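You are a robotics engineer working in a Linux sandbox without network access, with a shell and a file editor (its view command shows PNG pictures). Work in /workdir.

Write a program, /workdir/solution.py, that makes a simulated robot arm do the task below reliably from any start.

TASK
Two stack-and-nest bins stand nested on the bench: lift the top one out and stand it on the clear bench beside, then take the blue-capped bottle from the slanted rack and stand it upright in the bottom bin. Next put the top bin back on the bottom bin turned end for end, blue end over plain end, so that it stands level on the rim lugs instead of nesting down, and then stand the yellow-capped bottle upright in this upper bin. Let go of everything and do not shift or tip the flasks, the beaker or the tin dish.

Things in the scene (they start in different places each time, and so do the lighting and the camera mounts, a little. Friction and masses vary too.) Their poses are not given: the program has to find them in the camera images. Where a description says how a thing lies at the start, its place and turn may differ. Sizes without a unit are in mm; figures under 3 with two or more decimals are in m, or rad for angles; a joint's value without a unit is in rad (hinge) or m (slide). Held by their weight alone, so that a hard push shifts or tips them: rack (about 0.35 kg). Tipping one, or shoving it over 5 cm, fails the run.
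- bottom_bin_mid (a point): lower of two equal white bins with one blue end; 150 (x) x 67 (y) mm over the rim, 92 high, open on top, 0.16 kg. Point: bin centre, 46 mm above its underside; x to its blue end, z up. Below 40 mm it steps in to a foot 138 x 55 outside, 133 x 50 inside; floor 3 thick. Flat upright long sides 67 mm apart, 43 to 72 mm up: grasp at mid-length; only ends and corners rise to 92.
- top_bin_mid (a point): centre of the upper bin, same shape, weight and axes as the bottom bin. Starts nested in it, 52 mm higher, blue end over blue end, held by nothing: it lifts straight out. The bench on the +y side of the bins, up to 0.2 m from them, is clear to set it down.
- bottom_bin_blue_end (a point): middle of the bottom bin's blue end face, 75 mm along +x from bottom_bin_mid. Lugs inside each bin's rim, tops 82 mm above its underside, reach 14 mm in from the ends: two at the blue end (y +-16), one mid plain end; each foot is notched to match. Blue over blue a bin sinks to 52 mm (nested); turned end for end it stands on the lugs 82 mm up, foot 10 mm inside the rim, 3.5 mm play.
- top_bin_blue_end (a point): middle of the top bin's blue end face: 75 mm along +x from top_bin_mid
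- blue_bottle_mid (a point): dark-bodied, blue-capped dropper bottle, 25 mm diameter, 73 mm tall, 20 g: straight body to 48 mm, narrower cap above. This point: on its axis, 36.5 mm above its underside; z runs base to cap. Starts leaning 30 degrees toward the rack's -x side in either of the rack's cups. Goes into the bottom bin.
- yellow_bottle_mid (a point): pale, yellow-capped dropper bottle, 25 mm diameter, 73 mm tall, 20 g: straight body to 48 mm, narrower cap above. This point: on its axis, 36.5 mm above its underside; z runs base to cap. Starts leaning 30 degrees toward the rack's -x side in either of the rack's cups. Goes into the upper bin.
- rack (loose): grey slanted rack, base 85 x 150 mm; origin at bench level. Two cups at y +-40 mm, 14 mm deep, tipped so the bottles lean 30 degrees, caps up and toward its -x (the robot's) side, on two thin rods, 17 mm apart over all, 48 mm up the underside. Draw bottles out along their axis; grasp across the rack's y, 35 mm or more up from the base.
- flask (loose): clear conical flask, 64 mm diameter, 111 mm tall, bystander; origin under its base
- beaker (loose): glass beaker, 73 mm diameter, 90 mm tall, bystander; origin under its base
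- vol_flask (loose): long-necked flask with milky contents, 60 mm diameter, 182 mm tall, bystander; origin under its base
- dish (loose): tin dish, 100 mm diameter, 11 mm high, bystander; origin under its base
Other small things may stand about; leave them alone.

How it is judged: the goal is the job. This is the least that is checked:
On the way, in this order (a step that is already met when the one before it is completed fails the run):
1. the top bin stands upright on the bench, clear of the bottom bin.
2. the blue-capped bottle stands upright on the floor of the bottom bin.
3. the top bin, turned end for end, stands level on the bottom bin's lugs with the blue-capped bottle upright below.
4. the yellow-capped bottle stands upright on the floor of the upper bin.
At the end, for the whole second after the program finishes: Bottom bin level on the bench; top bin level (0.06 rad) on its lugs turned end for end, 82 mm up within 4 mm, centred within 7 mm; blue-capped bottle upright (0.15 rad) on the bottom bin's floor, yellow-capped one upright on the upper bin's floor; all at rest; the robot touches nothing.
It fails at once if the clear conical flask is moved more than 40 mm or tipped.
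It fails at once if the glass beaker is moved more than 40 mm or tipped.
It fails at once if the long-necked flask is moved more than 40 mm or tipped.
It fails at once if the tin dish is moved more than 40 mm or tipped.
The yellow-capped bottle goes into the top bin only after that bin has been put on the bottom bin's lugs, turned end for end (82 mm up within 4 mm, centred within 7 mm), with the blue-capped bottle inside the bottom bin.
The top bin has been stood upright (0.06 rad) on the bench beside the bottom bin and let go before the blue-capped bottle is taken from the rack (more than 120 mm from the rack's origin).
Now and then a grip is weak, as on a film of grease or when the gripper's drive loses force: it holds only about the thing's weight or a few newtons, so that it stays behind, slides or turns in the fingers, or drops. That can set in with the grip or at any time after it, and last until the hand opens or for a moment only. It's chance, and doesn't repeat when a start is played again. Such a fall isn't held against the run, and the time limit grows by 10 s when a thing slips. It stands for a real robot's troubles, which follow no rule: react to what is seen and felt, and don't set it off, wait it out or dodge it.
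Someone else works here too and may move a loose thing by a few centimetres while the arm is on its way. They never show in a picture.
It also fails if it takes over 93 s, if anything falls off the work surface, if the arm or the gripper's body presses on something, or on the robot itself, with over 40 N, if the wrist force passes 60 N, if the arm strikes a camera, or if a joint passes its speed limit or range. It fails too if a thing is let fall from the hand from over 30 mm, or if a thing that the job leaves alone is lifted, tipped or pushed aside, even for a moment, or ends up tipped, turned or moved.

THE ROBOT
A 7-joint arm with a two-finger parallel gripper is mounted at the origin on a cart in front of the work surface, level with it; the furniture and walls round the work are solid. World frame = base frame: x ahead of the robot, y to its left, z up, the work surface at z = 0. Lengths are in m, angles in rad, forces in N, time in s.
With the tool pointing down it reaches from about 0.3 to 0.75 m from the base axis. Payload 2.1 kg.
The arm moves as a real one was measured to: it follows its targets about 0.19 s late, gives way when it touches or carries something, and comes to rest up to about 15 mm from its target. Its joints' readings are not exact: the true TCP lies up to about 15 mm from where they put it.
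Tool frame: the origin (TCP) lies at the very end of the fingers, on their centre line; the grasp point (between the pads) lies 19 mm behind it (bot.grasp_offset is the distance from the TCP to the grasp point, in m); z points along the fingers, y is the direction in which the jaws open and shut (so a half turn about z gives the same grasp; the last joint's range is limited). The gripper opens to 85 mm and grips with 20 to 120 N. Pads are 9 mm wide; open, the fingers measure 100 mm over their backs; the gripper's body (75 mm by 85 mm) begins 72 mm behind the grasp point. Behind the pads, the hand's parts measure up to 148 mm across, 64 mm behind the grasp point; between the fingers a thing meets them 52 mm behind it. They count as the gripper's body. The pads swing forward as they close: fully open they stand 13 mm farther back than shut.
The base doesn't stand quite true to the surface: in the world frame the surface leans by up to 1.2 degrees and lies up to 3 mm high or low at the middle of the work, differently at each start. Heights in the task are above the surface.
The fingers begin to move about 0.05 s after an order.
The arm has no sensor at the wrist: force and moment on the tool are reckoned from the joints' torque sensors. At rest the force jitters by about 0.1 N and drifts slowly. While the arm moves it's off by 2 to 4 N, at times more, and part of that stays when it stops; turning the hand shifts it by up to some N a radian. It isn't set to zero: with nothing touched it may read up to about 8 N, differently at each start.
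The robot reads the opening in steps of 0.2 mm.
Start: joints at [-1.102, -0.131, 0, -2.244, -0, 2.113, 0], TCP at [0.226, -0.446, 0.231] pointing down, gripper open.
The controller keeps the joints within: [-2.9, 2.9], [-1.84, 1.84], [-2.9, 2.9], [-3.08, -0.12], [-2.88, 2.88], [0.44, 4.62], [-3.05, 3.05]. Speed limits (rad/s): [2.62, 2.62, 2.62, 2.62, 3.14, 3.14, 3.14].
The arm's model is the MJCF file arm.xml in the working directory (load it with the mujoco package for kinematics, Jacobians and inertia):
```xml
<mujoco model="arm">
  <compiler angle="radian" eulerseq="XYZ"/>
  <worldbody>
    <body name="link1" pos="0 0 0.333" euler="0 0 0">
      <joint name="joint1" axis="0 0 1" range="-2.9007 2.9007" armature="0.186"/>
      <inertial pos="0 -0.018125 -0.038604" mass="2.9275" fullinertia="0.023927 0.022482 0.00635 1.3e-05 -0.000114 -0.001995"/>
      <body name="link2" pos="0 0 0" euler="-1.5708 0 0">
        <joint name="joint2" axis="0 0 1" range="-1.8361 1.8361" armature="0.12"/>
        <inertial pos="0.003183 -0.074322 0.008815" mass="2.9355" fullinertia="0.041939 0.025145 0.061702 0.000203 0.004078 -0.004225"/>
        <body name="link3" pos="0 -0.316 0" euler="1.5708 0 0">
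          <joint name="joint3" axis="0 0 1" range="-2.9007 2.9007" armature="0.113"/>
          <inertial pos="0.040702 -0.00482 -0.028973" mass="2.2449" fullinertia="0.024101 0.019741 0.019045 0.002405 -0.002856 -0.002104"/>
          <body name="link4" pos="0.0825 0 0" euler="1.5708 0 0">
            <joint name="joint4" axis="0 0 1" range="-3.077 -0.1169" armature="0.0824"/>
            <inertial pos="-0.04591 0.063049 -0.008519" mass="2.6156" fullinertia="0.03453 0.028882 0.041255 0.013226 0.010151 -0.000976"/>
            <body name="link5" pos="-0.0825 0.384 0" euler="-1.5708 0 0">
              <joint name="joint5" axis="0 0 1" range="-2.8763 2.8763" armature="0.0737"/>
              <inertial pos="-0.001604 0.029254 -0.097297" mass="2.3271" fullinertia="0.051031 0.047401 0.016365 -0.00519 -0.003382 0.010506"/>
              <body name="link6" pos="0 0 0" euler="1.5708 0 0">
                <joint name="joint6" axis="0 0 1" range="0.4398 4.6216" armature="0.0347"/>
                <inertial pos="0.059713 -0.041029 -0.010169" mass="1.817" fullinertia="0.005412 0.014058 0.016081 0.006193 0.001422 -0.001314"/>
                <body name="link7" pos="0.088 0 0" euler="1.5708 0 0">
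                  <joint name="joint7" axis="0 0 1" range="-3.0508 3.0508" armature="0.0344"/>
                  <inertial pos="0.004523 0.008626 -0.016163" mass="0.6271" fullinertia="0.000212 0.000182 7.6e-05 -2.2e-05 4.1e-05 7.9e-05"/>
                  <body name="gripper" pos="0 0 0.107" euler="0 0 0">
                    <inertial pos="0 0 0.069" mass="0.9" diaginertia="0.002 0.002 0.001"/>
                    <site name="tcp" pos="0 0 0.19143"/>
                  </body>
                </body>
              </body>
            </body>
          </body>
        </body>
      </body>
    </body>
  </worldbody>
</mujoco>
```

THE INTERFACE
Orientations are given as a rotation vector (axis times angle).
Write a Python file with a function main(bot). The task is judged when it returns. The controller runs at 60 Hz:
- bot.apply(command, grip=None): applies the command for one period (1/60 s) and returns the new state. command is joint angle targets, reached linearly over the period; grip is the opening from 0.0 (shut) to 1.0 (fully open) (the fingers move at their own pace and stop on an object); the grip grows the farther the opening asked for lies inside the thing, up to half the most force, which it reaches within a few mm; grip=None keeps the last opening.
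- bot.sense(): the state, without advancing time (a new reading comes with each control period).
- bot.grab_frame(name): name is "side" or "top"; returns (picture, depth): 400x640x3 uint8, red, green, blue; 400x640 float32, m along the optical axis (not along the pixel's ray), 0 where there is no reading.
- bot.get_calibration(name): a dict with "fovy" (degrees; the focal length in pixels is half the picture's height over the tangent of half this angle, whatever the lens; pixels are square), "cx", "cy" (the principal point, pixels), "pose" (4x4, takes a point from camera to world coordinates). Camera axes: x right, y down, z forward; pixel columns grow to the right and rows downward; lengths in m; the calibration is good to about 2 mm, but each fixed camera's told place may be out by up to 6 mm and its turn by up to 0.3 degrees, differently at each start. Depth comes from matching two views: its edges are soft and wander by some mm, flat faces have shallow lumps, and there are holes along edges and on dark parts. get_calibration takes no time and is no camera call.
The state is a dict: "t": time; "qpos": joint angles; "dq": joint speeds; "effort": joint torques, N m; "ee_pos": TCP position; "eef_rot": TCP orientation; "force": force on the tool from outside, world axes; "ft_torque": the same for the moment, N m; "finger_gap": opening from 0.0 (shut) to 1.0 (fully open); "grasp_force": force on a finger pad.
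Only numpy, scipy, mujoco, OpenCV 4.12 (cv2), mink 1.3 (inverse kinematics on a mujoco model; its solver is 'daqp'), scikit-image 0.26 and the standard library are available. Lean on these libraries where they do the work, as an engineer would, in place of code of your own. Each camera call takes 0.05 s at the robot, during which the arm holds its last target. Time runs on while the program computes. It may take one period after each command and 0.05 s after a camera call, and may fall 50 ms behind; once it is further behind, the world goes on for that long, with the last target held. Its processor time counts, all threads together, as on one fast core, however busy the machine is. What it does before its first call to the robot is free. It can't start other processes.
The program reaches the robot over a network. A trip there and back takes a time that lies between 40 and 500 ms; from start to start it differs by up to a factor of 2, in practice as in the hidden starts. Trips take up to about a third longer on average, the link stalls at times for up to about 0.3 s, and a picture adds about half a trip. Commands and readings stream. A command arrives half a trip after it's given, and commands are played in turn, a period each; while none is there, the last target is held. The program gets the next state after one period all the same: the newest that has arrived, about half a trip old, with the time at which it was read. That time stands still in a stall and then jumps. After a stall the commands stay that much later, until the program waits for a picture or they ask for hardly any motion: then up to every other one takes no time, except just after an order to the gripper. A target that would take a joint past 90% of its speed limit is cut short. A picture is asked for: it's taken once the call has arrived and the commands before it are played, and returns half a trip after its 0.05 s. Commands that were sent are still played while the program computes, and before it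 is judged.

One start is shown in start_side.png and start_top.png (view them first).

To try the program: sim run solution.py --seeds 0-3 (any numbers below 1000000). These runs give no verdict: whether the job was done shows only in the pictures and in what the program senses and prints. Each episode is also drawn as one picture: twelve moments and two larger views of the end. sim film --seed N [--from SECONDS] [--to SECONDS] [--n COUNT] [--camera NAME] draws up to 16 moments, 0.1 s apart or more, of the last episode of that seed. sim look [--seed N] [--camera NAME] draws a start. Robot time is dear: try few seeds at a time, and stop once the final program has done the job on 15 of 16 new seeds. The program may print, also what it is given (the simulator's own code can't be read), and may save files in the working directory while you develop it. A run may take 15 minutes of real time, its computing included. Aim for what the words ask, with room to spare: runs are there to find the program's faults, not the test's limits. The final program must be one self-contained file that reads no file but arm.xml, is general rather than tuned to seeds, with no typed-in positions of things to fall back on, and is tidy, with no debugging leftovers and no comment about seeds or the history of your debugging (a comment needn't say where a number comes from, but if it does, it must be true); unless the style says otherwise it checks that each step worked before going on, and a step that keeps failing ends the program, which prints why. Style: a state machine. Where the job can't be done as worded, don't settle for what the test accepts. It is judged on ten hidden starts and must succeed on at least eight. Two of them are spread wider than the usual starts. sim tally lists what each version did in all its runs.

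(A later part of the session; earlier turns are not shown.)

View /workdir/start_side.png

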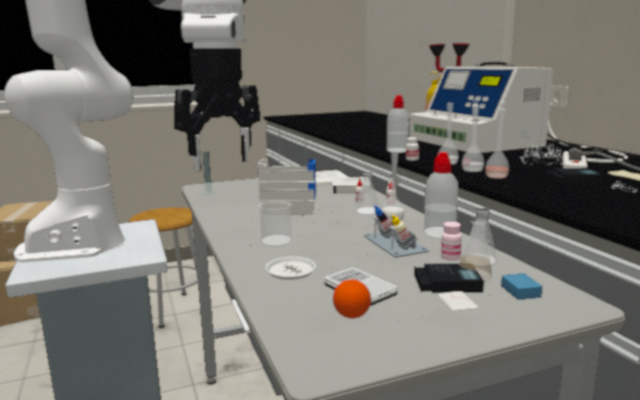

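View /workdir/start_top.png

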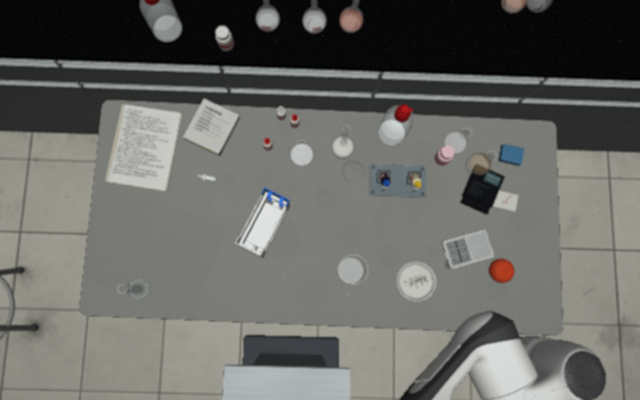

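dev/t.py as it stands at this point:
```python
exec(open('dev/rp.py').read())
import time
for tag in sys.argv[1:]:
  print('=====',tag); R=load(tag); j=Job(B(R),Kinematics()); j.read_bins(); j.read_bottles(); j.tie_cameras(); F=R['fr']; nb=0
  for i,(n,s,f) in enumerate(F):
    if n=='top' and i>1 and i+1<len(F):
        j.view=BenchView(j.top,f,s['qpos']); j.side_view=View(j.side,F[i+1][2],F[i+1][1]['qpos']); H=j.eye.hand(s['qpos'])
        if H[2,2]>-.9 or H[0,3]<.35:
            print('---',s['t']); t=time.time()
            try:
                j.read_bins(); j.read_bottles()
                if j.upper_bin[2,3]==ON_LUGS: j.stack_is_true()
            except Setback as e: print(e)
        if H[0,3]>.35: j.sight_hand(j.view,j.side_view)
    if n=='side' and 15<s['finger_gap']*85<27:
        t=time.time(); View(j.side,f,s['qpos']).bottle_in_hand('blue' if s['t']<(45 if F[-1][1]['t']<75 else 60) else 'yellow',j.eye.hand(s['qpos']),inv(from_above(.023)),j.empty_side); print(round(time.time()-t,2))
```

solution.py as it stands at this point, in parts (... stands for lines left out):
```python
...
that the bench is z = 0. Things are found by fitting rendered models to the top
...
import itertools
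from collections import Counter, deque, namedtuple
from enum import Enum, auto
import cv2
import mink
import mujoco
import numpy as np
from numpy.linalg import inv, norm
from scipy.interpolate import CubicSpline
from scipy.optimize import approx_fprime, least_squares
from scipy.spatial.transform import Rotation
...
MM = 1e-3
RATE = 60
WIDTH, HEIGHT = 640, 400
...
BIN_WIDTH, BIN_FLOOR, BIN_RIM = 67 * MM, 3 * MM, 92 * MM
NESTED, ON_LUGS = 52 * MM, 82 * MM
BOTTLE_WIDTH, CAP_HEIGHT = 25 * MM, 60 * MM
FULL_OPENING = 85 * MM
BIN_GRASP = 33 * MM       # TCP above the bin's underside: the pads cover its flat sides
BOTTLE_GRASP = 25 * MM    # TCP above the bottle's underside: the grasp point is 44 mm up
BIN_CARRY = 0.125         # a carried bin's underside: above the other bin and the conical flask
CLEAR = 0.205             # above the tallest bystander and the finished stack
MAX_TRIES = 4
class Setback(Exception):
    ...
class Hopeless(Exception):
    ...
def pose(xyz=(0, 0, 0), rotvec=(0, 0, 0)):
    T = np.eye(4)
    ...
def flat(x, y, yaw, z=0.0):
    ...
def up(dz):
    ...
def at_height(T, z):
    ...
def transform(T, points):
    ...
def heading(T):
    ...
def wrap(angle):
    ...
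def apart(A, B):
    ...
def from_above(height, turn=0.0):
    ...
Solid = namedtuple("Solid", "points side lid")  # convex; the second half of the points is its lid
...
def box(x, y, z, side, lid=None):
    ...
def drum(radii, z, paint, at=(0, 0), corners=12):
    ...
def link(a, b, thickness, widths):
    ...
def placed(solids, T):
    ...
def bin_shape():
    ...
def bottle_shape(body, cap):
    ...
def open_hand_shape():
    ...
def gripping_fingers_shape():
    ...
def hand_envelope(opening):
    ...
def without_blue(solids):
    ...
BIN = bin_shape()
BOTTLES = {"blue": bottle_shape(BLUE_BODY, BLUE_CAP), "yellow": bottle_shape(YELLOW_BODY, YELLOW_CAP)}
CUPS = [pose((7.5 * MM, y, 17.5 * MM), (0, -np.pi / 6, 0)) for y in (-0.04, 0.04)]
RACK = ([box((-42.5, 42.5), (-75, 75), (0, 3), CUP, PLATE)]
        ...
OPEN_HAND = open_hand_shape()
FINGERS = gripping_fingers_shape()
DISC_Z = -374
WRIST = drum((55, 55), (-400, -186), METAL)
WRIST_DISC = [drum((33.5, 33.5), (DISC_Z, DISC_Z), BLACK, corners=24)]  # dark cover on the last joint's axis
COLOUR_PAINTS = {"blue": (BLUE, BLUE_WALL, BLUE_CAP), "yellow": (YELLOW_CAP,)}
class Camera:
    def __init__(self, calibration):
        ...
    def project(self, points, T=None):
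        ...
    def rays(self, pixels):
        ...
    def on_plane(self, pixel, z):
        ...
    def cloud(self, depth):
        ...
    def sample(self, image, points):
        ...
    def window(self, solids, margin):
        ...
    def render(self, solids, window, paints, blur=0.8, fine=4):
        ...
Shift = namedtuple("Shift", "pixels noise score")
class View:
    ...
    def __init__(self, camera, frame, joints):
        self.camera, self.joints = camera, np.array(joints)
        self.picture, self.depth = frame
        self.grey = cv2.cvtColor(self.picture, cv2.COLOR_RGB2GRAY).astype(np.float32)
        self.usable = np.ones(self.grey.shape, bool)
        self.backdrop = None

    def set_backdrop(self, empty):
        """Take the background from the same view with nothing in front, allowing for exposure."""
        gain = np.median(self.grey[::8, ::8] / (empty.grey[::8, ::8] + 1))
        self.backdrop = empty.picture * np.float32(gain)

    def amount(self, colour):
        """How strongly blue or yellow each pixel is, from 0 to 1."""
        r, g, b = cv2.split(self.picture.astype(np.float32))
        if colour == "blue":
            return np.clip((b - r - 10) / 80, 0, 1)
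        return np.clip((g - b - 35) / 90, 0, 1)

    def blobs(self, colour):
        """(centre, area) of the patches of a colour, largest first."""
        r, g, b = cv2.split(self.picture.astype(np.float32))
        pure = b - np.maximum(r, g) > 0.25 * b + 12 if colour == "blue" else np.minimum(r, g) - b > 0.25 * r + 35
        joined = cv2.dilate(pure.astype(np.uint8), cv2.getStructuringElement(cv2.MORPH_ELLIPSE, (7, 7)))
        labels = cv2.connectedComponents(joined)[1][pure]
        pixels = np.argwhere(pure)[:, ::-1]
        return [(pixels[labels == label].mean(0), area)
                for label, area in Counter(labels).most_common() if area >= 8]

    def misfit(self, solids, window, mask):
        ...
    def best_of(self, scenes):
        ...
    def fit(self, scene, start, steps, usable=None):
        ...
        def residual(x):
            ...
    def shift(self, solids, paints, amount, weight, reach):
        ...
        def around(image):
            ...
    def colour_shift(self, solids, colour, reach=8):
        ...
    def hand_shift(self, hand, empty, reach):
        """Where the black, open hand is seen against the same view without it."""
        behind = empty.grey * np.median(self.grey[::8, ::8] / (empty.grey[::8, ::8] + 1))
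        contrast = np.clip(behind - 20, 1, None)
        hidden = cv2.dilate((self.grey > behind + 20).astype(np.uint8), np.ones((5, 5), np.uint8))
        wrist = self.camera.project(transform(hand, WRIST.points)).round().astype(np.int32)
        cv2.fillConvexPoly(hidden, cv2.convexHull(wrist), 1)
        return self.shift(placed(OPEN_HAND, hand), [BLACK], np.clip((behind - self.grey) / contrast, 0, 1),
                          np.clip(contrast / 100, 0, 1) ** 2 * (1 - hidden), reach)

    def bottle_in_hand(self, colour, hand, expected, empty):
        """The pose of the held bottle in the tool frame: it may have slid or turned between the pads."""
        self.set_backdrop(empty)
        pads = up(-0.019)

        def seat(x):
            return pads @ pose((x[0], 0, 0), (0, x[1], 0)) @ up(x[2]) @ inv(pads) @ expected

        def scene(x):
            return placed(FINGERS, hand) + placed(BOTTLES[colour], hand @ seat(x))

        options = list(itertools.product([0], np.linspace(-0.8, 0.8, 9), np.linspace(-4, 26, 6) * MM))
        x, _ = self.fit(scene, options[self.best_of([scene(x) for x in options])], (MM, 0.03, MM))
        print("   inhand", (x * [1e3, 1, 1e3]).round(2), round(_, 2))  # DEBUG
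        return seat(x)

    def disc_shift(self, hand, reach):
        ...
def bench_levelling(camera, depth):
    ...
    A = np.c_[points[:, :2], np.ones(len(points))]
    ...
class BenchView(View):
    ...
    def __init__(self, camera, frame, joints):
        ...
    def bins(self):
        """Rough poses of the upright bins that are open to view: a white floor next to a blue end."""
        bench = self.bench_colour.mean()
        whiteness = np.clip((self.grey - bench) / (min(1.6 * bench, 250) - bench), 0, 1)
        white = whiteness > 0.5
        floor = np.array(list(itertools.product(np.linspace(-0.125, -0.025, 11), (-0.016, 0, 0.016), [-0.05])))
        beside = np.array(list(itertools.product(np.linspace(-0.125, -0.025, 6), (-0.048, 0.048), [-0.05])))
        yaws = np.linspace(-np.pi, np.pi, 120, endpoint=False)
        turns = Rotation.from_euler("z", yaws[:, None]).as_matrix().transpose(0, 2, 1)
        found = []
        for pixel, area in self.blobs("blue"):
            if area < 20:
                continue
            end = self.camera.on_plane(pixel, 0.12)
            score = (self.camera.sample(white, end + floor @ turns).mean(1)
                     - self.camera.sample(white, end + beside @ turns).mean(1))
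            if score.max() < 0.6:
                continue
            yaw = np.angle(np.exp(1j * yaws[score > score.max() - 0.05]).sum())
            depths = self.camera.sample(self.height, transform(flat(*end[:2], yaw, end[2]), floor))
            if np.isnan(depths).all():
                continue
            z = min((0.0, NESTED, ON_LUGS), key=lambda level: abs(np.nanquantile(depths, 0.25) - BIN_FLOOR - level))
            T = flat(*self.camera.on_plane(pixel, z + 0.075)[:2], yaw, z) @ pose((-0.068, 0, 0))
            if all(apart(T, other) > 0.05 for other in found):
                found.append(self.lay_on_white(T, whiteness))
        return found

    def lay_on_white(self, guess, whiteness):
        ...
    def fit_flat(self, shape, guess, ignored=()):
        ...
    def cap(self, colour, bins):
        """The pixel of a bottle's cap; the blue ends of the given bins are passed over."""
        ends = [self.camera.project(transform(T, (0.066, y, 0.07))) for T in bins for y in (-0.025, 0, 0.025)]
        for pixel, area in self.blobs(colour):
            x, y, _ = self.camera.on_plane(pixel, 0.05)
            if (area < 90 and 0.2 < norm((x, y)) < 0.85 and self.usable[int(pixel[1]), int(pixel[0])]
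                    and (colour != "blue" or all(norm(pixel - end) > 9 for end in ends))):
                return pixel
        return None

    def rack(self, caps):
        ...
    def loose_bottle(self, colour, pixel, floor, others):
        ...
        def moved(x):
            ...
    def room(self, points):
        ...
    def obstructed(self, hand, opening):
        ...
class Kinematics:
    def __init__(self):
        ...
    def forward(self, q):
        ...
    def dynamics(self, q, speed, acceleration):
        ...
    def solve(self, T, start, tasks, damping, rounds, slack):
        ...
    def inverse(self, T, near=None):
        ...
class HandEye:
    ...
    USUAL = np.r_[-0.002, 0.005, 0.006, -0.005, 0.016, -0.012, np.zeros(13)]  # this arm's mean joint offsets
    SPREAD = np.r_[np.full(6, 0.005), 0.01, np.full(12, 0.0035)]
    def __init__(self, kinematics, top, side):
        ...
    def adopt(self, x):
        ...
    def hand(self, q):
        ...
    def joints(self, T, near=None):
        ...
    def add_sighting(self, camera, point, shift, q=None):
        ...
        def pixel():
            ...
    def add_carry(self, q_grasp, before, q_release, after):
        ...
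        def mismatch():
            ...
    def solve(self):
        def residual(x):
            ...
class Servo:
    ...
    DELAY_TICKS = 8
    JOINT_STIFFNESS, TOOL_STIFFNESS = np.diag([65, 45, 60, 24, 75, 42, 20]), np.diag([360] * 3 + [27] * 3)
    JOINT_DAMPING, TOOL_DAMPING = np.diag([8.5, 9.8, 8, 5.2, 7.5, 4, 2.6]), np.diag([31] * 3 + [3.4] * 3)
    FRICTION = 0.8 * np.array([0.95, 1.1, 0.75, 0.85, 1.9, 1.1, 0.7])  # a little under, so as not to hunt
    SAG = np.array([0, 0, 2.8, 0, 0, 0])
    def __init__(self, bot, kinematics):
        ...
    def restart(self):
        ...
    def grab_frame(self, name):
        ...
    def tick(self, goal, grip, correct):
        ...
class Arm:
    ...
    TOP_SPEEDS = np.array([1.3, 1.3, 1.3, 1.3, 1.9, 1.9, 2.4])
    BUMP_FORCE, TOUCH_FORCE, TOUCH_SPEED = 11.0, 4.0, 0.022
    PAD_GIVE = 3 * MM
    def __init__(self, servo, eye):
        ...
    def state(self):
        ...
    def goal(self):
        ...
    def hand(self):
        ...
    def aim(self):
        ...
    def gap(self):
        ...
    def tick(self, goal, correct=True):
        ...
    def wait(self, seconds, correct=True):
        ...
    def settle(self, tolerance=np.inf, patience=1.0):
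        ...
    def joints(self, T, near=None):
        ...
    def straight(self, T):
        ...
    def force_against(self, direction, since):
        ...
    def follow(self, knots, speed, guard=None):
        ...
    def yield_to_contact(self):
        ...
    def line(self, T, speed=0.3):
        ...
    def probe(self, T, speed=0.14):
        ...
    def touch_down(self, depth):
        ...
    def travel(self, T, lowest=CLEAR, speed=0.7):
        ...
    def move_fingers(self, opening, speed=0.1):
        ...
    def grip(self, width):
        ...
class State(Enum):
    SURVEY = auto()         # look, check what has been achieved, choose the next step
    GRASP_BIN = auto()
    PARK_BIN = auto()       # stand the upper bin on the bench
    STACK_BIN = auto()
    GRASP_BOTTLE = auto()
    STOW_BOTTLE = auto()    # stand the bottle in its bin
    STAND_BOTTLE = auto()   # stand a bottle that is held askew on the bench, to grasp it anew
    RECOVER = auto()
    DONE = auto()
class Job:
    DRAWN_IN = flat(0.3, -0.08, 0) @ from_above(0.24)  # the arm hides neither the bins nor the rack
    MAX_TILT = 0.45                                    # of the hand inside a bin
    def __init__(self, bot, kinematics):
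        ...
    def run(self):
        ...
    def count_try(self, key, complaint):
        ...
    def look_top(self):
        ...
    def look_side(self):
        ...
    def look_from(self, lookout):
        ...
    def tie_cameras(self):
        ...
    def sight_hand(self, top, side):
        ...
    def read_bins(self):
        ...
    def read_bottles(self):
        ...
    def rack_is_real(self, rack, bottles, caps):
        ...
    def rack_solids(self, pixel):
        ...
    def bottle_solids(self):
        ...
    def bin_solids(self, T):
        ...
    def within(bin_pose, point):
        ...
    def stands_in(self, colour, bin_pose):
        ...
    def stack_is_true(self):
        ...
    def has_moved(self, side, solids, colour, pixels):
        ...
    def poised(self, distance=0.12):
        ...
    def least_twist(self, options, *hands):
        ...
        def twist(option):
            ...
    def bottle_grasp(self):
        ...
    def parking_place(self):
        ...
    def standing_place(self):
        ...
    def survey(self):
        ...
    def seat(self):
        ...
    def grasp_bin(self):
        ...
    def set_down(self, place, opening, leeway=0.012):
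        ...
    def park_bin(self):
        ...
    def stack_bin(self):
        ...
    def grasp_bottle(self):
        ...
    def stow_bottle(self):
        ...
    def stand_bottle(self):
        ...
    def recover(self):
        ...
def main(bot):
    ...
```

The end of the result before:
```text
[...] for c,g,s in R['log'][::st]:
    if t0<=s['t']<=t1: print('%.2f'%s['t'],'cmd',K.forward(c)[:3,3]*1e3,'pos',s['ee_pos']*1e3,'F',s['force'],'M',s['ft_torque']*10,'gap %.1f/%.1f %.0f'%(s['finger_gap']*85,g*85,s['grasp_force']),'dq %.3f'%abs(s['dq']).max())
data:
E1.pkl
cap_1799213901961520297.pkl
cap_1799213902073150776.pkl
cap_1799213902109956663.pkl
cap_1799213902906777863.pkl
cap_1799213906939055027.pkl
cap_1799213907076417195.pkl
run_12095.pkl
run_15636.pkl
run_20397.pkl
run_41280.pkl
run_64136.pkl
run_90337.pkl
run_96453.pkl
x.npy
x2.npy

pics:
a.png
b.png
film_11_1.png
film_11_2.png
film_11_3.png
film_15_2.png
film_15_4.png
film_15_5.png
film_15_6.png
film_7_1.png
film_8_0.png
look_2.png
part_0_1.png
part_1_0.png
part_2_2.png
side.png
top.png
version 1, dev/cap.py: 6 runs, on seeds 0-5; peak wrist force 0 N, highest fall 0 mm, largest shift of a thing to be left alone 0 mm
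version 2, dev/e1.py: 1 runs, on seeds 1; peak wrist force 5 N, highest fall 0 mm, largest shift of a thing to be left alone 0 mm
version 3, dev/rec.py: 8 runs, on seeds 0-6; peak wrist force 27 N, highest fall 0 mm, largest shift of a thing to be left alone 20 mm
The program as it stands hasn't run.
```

```bash
cd /workdir && cat > /tmp/e.py <<'EOF'
exec(open('/workdir/dev/ed.py').read())
rep('''    def blobs(self, colour):
        """(centre, area) of the patches of a colour, largest first."""''','''    def blobs(self, colour, join):
        """(centre, area) of the patches of a colour, largest first; gaps under `join` pixels are bridged."""''')
rep("cv2.MORPH_ELLIPSE, (7, 7))","cv2.MORPH_ELLIPSE, (join, join))")
rep('''        for pixel, area in self.blobs("blue"):
            if area < 20:
                continue
''','''        for pixel, _ in self.blobs("blue", 15):
''')
rep("self.blobs(colour):","self.blobs(colour, 7):")
rep('''    def set_backdrop(self, empty):
        """Take the background from the same view with nothing in front, allowing for exposure."""
        gain = np.median(self.grey[::8, ::8] / (empty.grey[::8, ::8] + 1))
        self.backdrop = empty.picture * np.float32(gain)
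''','''    def exposure(self, other):
        """How much brighter this picture is than another from the same camera."""
        return np.median(self.grey[::8, ::8] / (other.grey[::8, ::8] + 1))
''')
rep("empty.grey * np.median(self.grey[::8, ::8] / (empty.grey[::8, ::8] + 1))","empty.grey * self.exposure(empty)")
rep("self.set_backdrop(empty)","self.backdrop = empty.picture * self.exposure(empty)")
save()
EOF
python /tmp/e.py; python dev/t.py 90337 12095 20397 96453 64136 41280 15636 2>&1 | sed -e 's/array//g; s/, dtype=float32//g; s/np.float64//g' | grep -v -e sight -e "cal " | cut -c1-200
```

View /workdir/pics/a.png

```text
===== 90337
   bin [0.5286 0.0614 0.052 ] -0.523 0.96
   rack [ 0.6292 -0.2285] -0.243 0.93
   bottles {'blue': (([ 0.6269, -0.2691,  0.0175]), ([-0.49,  0.12,  0.87])), 'yellow': (([ 0.6461, -0.1915,  0.0175]), ([-0.49,  0.12,  0.87]))}
--- 2.35
   bin [0.5284 0.0614 0.052 ] -0.522 0.96
   rack [ 0.6292 -0.2285] -0.244 0.93
   bottles {'blue': (([ 0.6269, -0.2692,  0.0175]), ([-0.49,  0.12,  0.87])), 'yellow': (([ 0.6462, -0.1915,  0.0175]), ([-0.49,  0.12,  0.87]))}
--- 18.9333
   bin [0.5282 0.0617 0.    ] -0.522 0.96
   bin [0.5025 0.2373 0.    ] 2.621 0.93
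   rack [ 0.6292 -0.2286] -0.244 0.93
   bottles {'blue': (([ 0.6269, -0.2692,  0.0175]), ([-0.49,  0.12,  0.87])), 'yellow': (([ 0.6462, -0.1916,  0.0175]), ([-0.49,  0.12,  0.87]))}
   inhand [-2.22 -0.02 -1.93] -0.05
0.08
   inhand [ 3.1   0.41 -2.75] 0.84
0.06
--- 37.2917
   bin [0.5283 0.0616 0.    ] -0.521 0.95
   bin [0.5025 0.2374 0.    ] 2.62 0.93
   rack [ 0.6288 -0.2291] -0.248 0.89
   bottles {'blue': (([0.5259, 0.0582, 0.003 ]), ([0., 0., 1.])), 'yellow': (([ 0.6459, -0.1922,  0.0175]), ([-0.48,  0.12,  0.87]))}
--- 53.825
   bin [0.5287 0.061  0.082 ] 2.627 0.94
   rack [ 0.6288 -0.2291] -0.247 0.9
   bottles {'yellow': (([ 0.6458, -0.1921,  0.0175]), ([-0.48,  0.12,  0.87]))}
   stack [([-0.44,  0.06]), ([ 0.33, -0.25])]
--- 57.05
   bin [0.5287 0.061  0.082 ] 2.627 0.94
   rack [ 0.6288 -0.2291] -0.248 0.89
   bottles {'yellow': (([ 0.6459, -0.1921,  0.0175]), ([-0.48,  0.12,  0.87]))}
   stack [([-0.47,  0.06]), ([ 0.23, -0.27])]
--- 60.2667
   bin [0.5287 0.061  0.082 ] 2.627 0.94
   rack [ 0.6287 -0.229 ] -0.245 0.9
   bottles {'yellow': (([ 0.6457, -0.192 ,  0.0175]), ([-0.49,  0.12,  0.87]))}
   stack [([-0.46,  0.03]), ([ 0.23, -0.28])]
--- 63.625
   bin [0.5286 0.061  0.082 ] 2.626 0.94
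   rack [ 0.6287 -0.229 ] -0.245 0.91
   bottles {'yellow': (([ 0.6457, -0.192 ,  0.0175]), ([-0.49,  0.12,  0.87]))}
   stack [([-0.46, -0.  ]), ([ 0.21, -0.38])]
--- 67.4
   bin [0.5287 0.061  0.082 ] 2.627 0.94
   rack [ 0.6289 -0.2291] -0.246 0.91
   bottles {'yellow': (([ 0.6459, -0.1921,  0.0175]), ([-0.48,  0.12,  0.87]))}
   stack [([-0.48,  0.  ]), ([ 0.17, -0.41])]
===== 12095
   bin [0.5084 0.1331 0.052 ] 0.484 0.95
   rack [ 0.5741 -0.2683] 0.076 0.87
   bottles {'blue': (([ 0.5785, -0.2278,  0.0175]), ([-0.5 , -0.04,  0.87])), 'yellow': (([ 0.5846, -0.3076,  0.0175]), ([-0.5 , -0.04,  0.87]))}
--- 8.625
   bin [0.5083 0.1331 0.052 ] 0.482 0.95
   rack [ 0.5741 -0.2682] 0.076 0.87
   bottles {'blue': (([ 0.5785, -0.2277,  0.0175]), ([-0.5 , -0.04,  0.87])), 'yellow': (([ 0.5846, -0.3075,  0.0175]), ([-0.5 , -0.04,  0.87]))}
--- 33.225
   bin [0.5083 0.133  0.    ] 0.481 0.97
   bin [0.4877 0.2683 0.    ] -2.657 0.93
   rack [ 0.574  -0.2683] 0.075 0.87
   bottles {'blue': (([ 0.5785, -0.2278,  0.0175]), ([-0.5 , -0.04,  0.87])), 'yellow': (([ 0.5845, -0.3076,  0.0175]), ([-0.5 , -0.04,  0.87]))}
   inhand [ 0.   -0.01 -2.96] -0.07
0.06
   inhand [-1.36 -0.03 -3.51] 0.68
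0.05
--- 50.6417
   bin [0.5083 0.1331 0.    ] 0.481 0.96
   bin [0.4877 0.2683 0.    ] -2.657 0.93
   rack [ 0.5754 -0.27  ] 0.068 0.79
   bottles {'blue': (([0.5054, 0.1346, 0.003 ]), ([0., 0., 1.])), 'yellow': (([ 0.5856, -0.3094,  0.0175]), ([-0.5 , -0.03,  0.87]))}
--- 66.4167
   bin [0.5082 0.1343 0.082 ] -2.661 0.91
   rack [ 0.5754 -0.27  ] 0.069 0.79
   bottles {'yellow': (([ 0.5856, -0.3093,  0.0175]), ([-0.5 , -0.03,  0.87]))}
   stack [([-0.93,  0.64]), ([-0.01,  0.31])]
   inhand [-0.03  0.03 -3.35] 0.33
0.07
   inhand [ 2.38  0.   -4.58] 0.19
0.05
--- 81.7417
   bin [0.5082 0.1342 0.082 ] -2.661 0.9
   bottles {'yellow': (([0.5078, 0.1353, 0.085 ]), ([0., 0., 1.]))}
   stack [([-0.92,  0.64]), ([0.  , 0.33])]
===== 20397
   bin [0.5048 0.0623 0.052 ] 0.147 0.95
   rack [ 0.575 -0.276] -0.075 0.89
   bottles {'blue': (([ 0.5855, -0.2367,  0.0175]), ([-0.5 ,  0.04,  0.87])), 'yellow': (([ 0.5795, -0.3165,  0.0175]), ([-0.5 ,  0.04,  0.87]))}
--- 9.775
   bin [0.5048 0.0622 0.052 ] 0.147 0.95
   rack [ 0.5751 -0.276 ] -0.076 0.89
   bottles {'blue': (([ 0.5856, -0.2367,  0.0175]), ([-0.5 ,  0.04,  0.87])), 'yellow': (([ 0.5795, -0.3165,  0.0175]), ([-0.5 ,  0.04,  0.87]))}
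--- 40.2083
   bin [0.5046 0.0623 0.    ] 0.148 0.96
   bin [0.4966 0.199  0.    ] -2.99 0.91
   rack [ 0.5751 -0.276 ] -0.075 0.89
   bottles {'blue': (([ 0.5855, -0.2367,  0.0175]), ([-0.5 ,  0.04,  0.87])), 'yellow': (([ 0.5795, -0.3165,  0.0175]), ([-0.5 ,  0.04,  0.87]))}
   inhand [-3.82 -0.24 -0.92] 0.12
0.06
   inhand [-1.51 -0.21 -2.88] 0.66
0.05
--- 58.15
   bin [0.5046 0.0621 0.    ] 0.148 0.96
   bin [0.4965 0.199  0.    ] -2.992 0.91
   rack [ 0.575  -0.2772] -0.076 0.77
   bottles {'blue': (([0.5026, 0.0687, 0.003 ]), ([0., 0., 1.])), 'yellow': (([ 0.5794, -0.3177,  0.0175]), ([-0.5 ,  0.04,  0.87]))}
--- 79.7833
   bin [0.505  0.0623 0.082 ] -2.992 0.93
   rack [ 0.575  -0.2772] -0.076 0.76
   bottles {'yellow': (([ 0.5795, -0.3177,  0.0175]), ([-0.5 ,  0.04,  0.87]))}
   stack [None, ([0.42, 0.58])]
   inhand [-3.18  0.01 -3.73] 0.35
0.08
   inhand [-3.04 -0.01 -1.96] 0.36
0.05
--- 95.9667
   bin [0.5051 0.0623 0.082 ] -2.991 0.91
   bottles {'yellow': (([0.5042, 0.0621, 0.085 ]), ([0., 0., 1.]))}
   stack [None, ([0.3 , 0.62])]
===== 96453
   bin [0.5091 0.0649 0.052 ] -0.403 0.96
   bin [ 0.4235 -0.2702  0.    ] -0.16 0.29
   rack [ 0.5311 -0.2654] -0.362 0.92
   bottles {'blue': (([ 0.5239, -0.3054,  0.0175]), ([-0.47,  0.18,  0.87])), 'yellow': (([ 0.5522, -0.2306,  0.0175]), ([-0.47,  0.18,  0.87]))}
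--- 1.9167
   bin [0.509 0.065 0.052] -0.406 0.96
   rack [ 0.531  -0.2653] -0.359 0.92
   bottles {'blue': (([ 0.5239, -0.3054,  0.0175]), ([-0.47,  0.18,  0.87])), 'yellow': (([ 0.5521, -0.2305,  0.0175]), ([-0.47,  0.18,  0.87]))}
--- 15.6583
   bin [0.509  0.0649 0.    ] -0.407 0.96
   bin [0.5045 0.2072 0.    ] 2.737 0.92
   rack [ 0.531  -0.2653] -0.359 0.92
   bottles {'blue': (([ 0.524 , -0.3054,  0.0175]), ([-0.47,  0.18,  0.87])), 'yellow': (([ 0.552 , -0.2305,  0.0175]), ([-0.47,  0.18,  0.87]))}
   inhand [ 0.78  0.03 -3.5 ] 0.01
0.08
   inhand [-3.44 -0.98 19.53] 0.55
0.06
--- 30.9167
   bin [0.509  0.0649 0.    ] -0.406 0.95
   bin [0.5046 0.2072 0.    ] 2.737 0.92
   rack [ 0.5307 -0.2654] -0.364 0.86
   bottles {'blue': (([0.5075, 0.0647, 0.003 ]), ([0., 0., 1.])), 'yellow': (([ 0.5519, -0.2307,  0.0175]), ([-0.47,  0.18,  0.87]))}
--- 44.325
   bin [0.5095 0.0648 0.082 ] 2.737 0.94
   rack [ 0.5307 -0.2654] -0.363 0.85
   bottles {'yellow': (([ 0.5519, -0.2307,  0.0175]), ([-0.47,  0.18,  0.87]))}
   stack [([-0.47,  0.57]), ([0.45, 0.83])]
   inhand [ 5.38 -0.49 43.27] 0.36
0.09
   inhand [ 1.95 -0.1  -0.64] 0.18
0.05
--- 59.05
   bin [0.5095 0.0647 0.082 ] 2.736 0.93
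   bottles {'yellow': (([0.5094, 0.0643, 0.085 ]), ([0., 0., 1.]))}
   stack [([-0.48,  0.24]), ([0.4 , 0.75])]
===== 64136
   bin [0.5163 0.071  0.052 ] -0.563 0.96
   rack [ 0.6478 -0.1812] 0.052 0.89
   bottles {'blue': (([ 0.6532, -0.1409,  0.0175]), ([-0.5 , -0.03,  0.87])), 'yellow': (([ 0.6574, -0.2208,  0.0175]), ([-0.5 , -0.03,  0.87]))}
--- 2.0833
   bin [0.5162 0.0711 0.052 ] -0.562 0.96
   rack [ 0.6478 -0.1813] 0.052 0.89
   bottles {'blue': (([ 0.6532, -0.1409,  0.0175]), ([-0.5 , -0.03,  0.87])), 'yellow': (([ 0.6574, -0.2208,  0.0175]), ([-0.5 , -0.03,  0.87]))}
--- 15.5333
   bin [0.4965 0.2407 0.    ] 2.583 0.92
   bin [0.5157 0.071  0.    ] -0.561 0.96
   rack [ 0.6479 -0.1812] 0.052 0.9
   bottles {'blue': (([ 0.6533, -0.1409,  0.0175]), ([-0.5 , -0.03,  0.87])), 'yellow': (([ 0.6574, -0.2208,  0.0175]), ([-0.5 , -0.03,  0.87]))}
   inhand [ 0.74 -0.01 -2.64] -0.16
0.06
   inhand [ 0.   0.4 -4. ] 0.65
0.04
--- 29.9583
   bin [0.4962 0.2408 0.    ] 2.58 0.93
   bin [0.5159 0.0709 0.    ] -0.563 0.94
   rack [ 0.6477 -0.182 ] 0.053 0.78
   bottles {'blue': (([0.5146, 0.0699, 0.003 ]), ([0., 0., 1.])), 'yellow': (([ 0.6573, -0.2215,  0.0175]), ([-0.5 , -0.03,  0.87]))}
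--- 44.05
   bin [0.5163 0.0707 0.082 ] 2.578 0.93
   rack [ 0.6478 -0.182 ] 0.052 0.76
   bottles {'yellow': (([ 0.6574, -0.2215,  0.0175]), ([-0.5 , -0.03,  0.87]))}
   stack [([-0.78,  0.07]), ([ 0.06, -0.06])]
   inhand [ 1.2   0.   -2.57] 0.28
0.07
   inhand [ 0.85 -0.05 -2.46] 0.26
0.06
--- 58.0667
   bin [0.5163 0.0707 0.082 ] 2.579 0.92
   bottles {'yellow': (([0.5173, 0.0711, 0.085 ]), ([0., 0., 1.]))}
   stack [([-0.84,  0.12]), ([ 0.05, -0.07])]
===== 41280
   bin [0.5046 0.1754 0.052 ] -0.117 0.95
   rack [ 0.5477 -0.2208] -0.271 0.9
   bottles {'blue': (([ 0.5442, -0.2613,  0.0175]), ([-0.48,  0.13,  0.87])), 'yellow': (([ 0.5656, -0.1842,  0.0175]), ([-0.48,  0.13,  0.87]))}
--- 1.9583
   bin [0.5046 0.1754 0.052 ] -0.118 0.95
   rack [ 0.5477 -0.2208] -0.272 0.9
   bottles {'blue': (([ 0.5442, -0.2613,  0.0175]), ([-0.48,  0.13,  0.87])), 'yellow': (([ 0.5657, -0.1842,  0.0175]), ([-0.48,  0.13,  0.87]))}
--- 16.6667
   bin [0.5042 0.1753 0.    ] -0.12 0.95
   bin [0.481  0.3283 0.    ] -3.105 0.91
   rack [ 0.5477 -0.2208] -0.272 0.9
   bottles {'blue': (([ 0.5442, -0.2613,  0.0175]), ([-0.48,  0.13,  0.87])), 'yellow': (([ 0.5657, -0.1842,  0.0175]), ([-0.48,  0.13,  0.87]))}
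   inhand [-0.92 -0.   -6.23] 0.14
0.07
   inhand [ 0.67 -0.2  -3.94] 0.6
0.04
--- 31.6167
   bin [0.5042 0.1753 0.    ] -0.12 0.93
   bin [0.4813 0.3283 0.    ] -3.102 0.9
   rack [ 0.5473 -0.221 ] -0.278 0.81
   bottles {'blue': (([0.5026, 0.1729, 0.003 ]), ([0., 0., 1.])), 'yellow': (([ 0.5655, -0.1846,  0.0175]), ([-0.48,  0.14,  0.87]))}
--- 45.2583
   bin [0.5052 0.1748 0.082 ] 3.019 0.93
   rack [ 0.5473 -0.221 ] -0.277 0.8
   bottles {'yellow': (([ 0.5655, -0.1845,  0.0175]), ([-0.48,  0.14,  0.87]))}
   stack [([-0.24, -0.05]), ([ 0.21, -0.22])]
--- 47.925
   bin [0.5051 0.1748 0.082 ] 3.017 0.93
   rack [ 0.5474 -0.221 ] -0.276 0.8
   bottles {'yellow': (([ 0.5655, -0.1846,  0.0175]), ([-0.48,  0.14,  0.87]))}
   stack [([-0.26, -0.06]), ([ 0.2, -0.2])]
   inhand [-2.07 -0.02 -2.97] 0.4
0.07
   inhand [-0.18  0.09 -4.08] 0.19
0.05
--- 63.925
   bin [0.5052 0.1748 0.082 ] 3.018 0.92
   bottles {'yellow': (([0.4762, 0.1368, 0.0975]), ([0.62, 0.79, 0.  ]))}
   stack [([-0.3 , -0.03]), ([ 0.15, -0.21])]
--- 65.7083
   bin [0.5051 0.1748 0.082 ] 3.018 0.92
   bottles {'yellow': (([0.4755, 0.1368, 0.0975]), ([0.62, 0.78, 0.  ]))}
   stack [([-0.28, -0.02]), ([ 0.16, -0.23])]
--- 67.4917
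   bin [0.5052 0.1748 0.082 ] 3.018 0.92
   bottles {'yellow': (([0.4749, 0.1372, 0.0975]), ([0.63, 0.77, 0.  ]))}
   stack [([-0.29, -0.04]), ([ 0.16, -0.22])]
--- 69.2833
   bin [0.5052 0.1748 0.082 ] 3.017 0.92
   bottles {'yellow': (([0.475 , 0.1371, 0.0975]), ([0.63, 0.78, 0.  ]))}
   stack [([-0.29, -0.02]), ([ 0.16, -0.22])]
===== 15636
   bin [0.5419 0.1341 0.052 ] -0.215 0.96
   rack [ 0.5542 -0.2376] 0.203 0.89
   bottles {'blue': (([ 0.5696, -0.2753,  0.0175]), ([-0.49, -0.1 ,  0.87])), 'yellow': (([ 0.5535, -0.1969,  0.0175]), ([-0.49, -0.1 ,  0.87]))}
--- 2.1167
   bin [0.5418 0.1342 0.052 ] -0.216 0.96
   rack [ 0.5542 -0.2376] 0.203 0.89
   bottles {'blue': (([ 0.5696, -0.2753,  0.0175]), ([-0.49, -0.1 ,  0.87])), 'yellow': (([ 0.5535, -0.1969,  0.0175]), ([-0.49, -0.1 ,  0.87]))}
--- 16.9333
   bin [0.5416 0.1342 0.    ] -0.216 0.96
   bin [0.5189 0.2887 0.    ] 2.779 0.93
   rack [ 0.5542 -0.2377] 0.203 0.89
   bottles {'blue': (([ 0.5696, -0.2753,  0.0175]), ([-0.49, -0.1 ,  0.87])), 'yellow': (([ 0.5535, -0.197 ,  0.0175]), ([-0.49, -0.1 ,  0.87]))}
   inhand [-2.34 -0.01 -6.04] 0.26
0.08
   inhand [-0.57  0.43 -5.46] 0.85
0.05
--- 31.825
   bin [0.5415 0.1341 0.    ] -0.217 0.94
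   bin [0.5187 0.2887 0.    ] 2.778 0.93
   rack [ 0.5541 -0.2393] 0.199 0.78
   bottles {'blue': (([0.5407, 0.1313, 0.003 ]), ([0., 0., 1.])), 'yellow': (([ 0.5536, -0.1986,  0.0175]), ([-0.49, -0.1 ,  0.87]))}
--- 45.65
   bin [0.5434 0.1344 0.082 ] 2.925 0.93
   rack [ 0.5541 -0.2393] 0.197 0.78
   bottles {'yellow': (([ 0.5536, -0.1986,  0.0175]), ([-0.49, -0.1 ,  0.87]))}
   stack [([-0.83,  0.15]), ([ 0.77, -0.1 ])]
--- 48.5
   bin [0.5435 0.1344 0.082 ] 2.925 0.93
   rack [ 0.5541 -0.2393] 0.198 0.78
   bottles {'yellow': (([ 0.5536, -0.1986,  0.0175]), ([-0.49, -0.1 ,  0.87]))}
   stack [([-1.05,  0.12]), ([ 0.75, -0.11])]
--- 51.125
   bin [0.5435 0.1345 0.082 ] 2.926 0.93
   rack [ 0.5541 -0.2393] 0.198 0.78
   bottles {'yellow': (([ 0.5535, -0.1986,  0.0175]), ([-0.49, -0.1 ,  0.87]))}
   stack [([-1.04,  0.14]), ([ 0.74, -0.11])]
--- 53.7417
   bin [0.5434 0.1344 0.082 ] 2.926 0.93
   rack [ 0.5541 -0.2393] 0.199 0.78
   bottles {'yellow': (([ 0.5536, -0.1986,  0.0175]), ([-0.49, -0.1 ,  0.87]))}
   stack [([-1.06,  0.15]), ([ 0.75, -0.11])]
--- 56.425
   bin [0.5434 0.1345 0.082 ] 2.926 0.93
   rack [ 0.5541 -0.2392] 0.198 0.78
   bottles {'yellow': (([ 0.5536, -0.1986,  0.0175]), ([-0.49, -0.1 ,  0.87]))}
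   stack [([-1.04,  0.16]), ([ 0.74, -0.12])]
```

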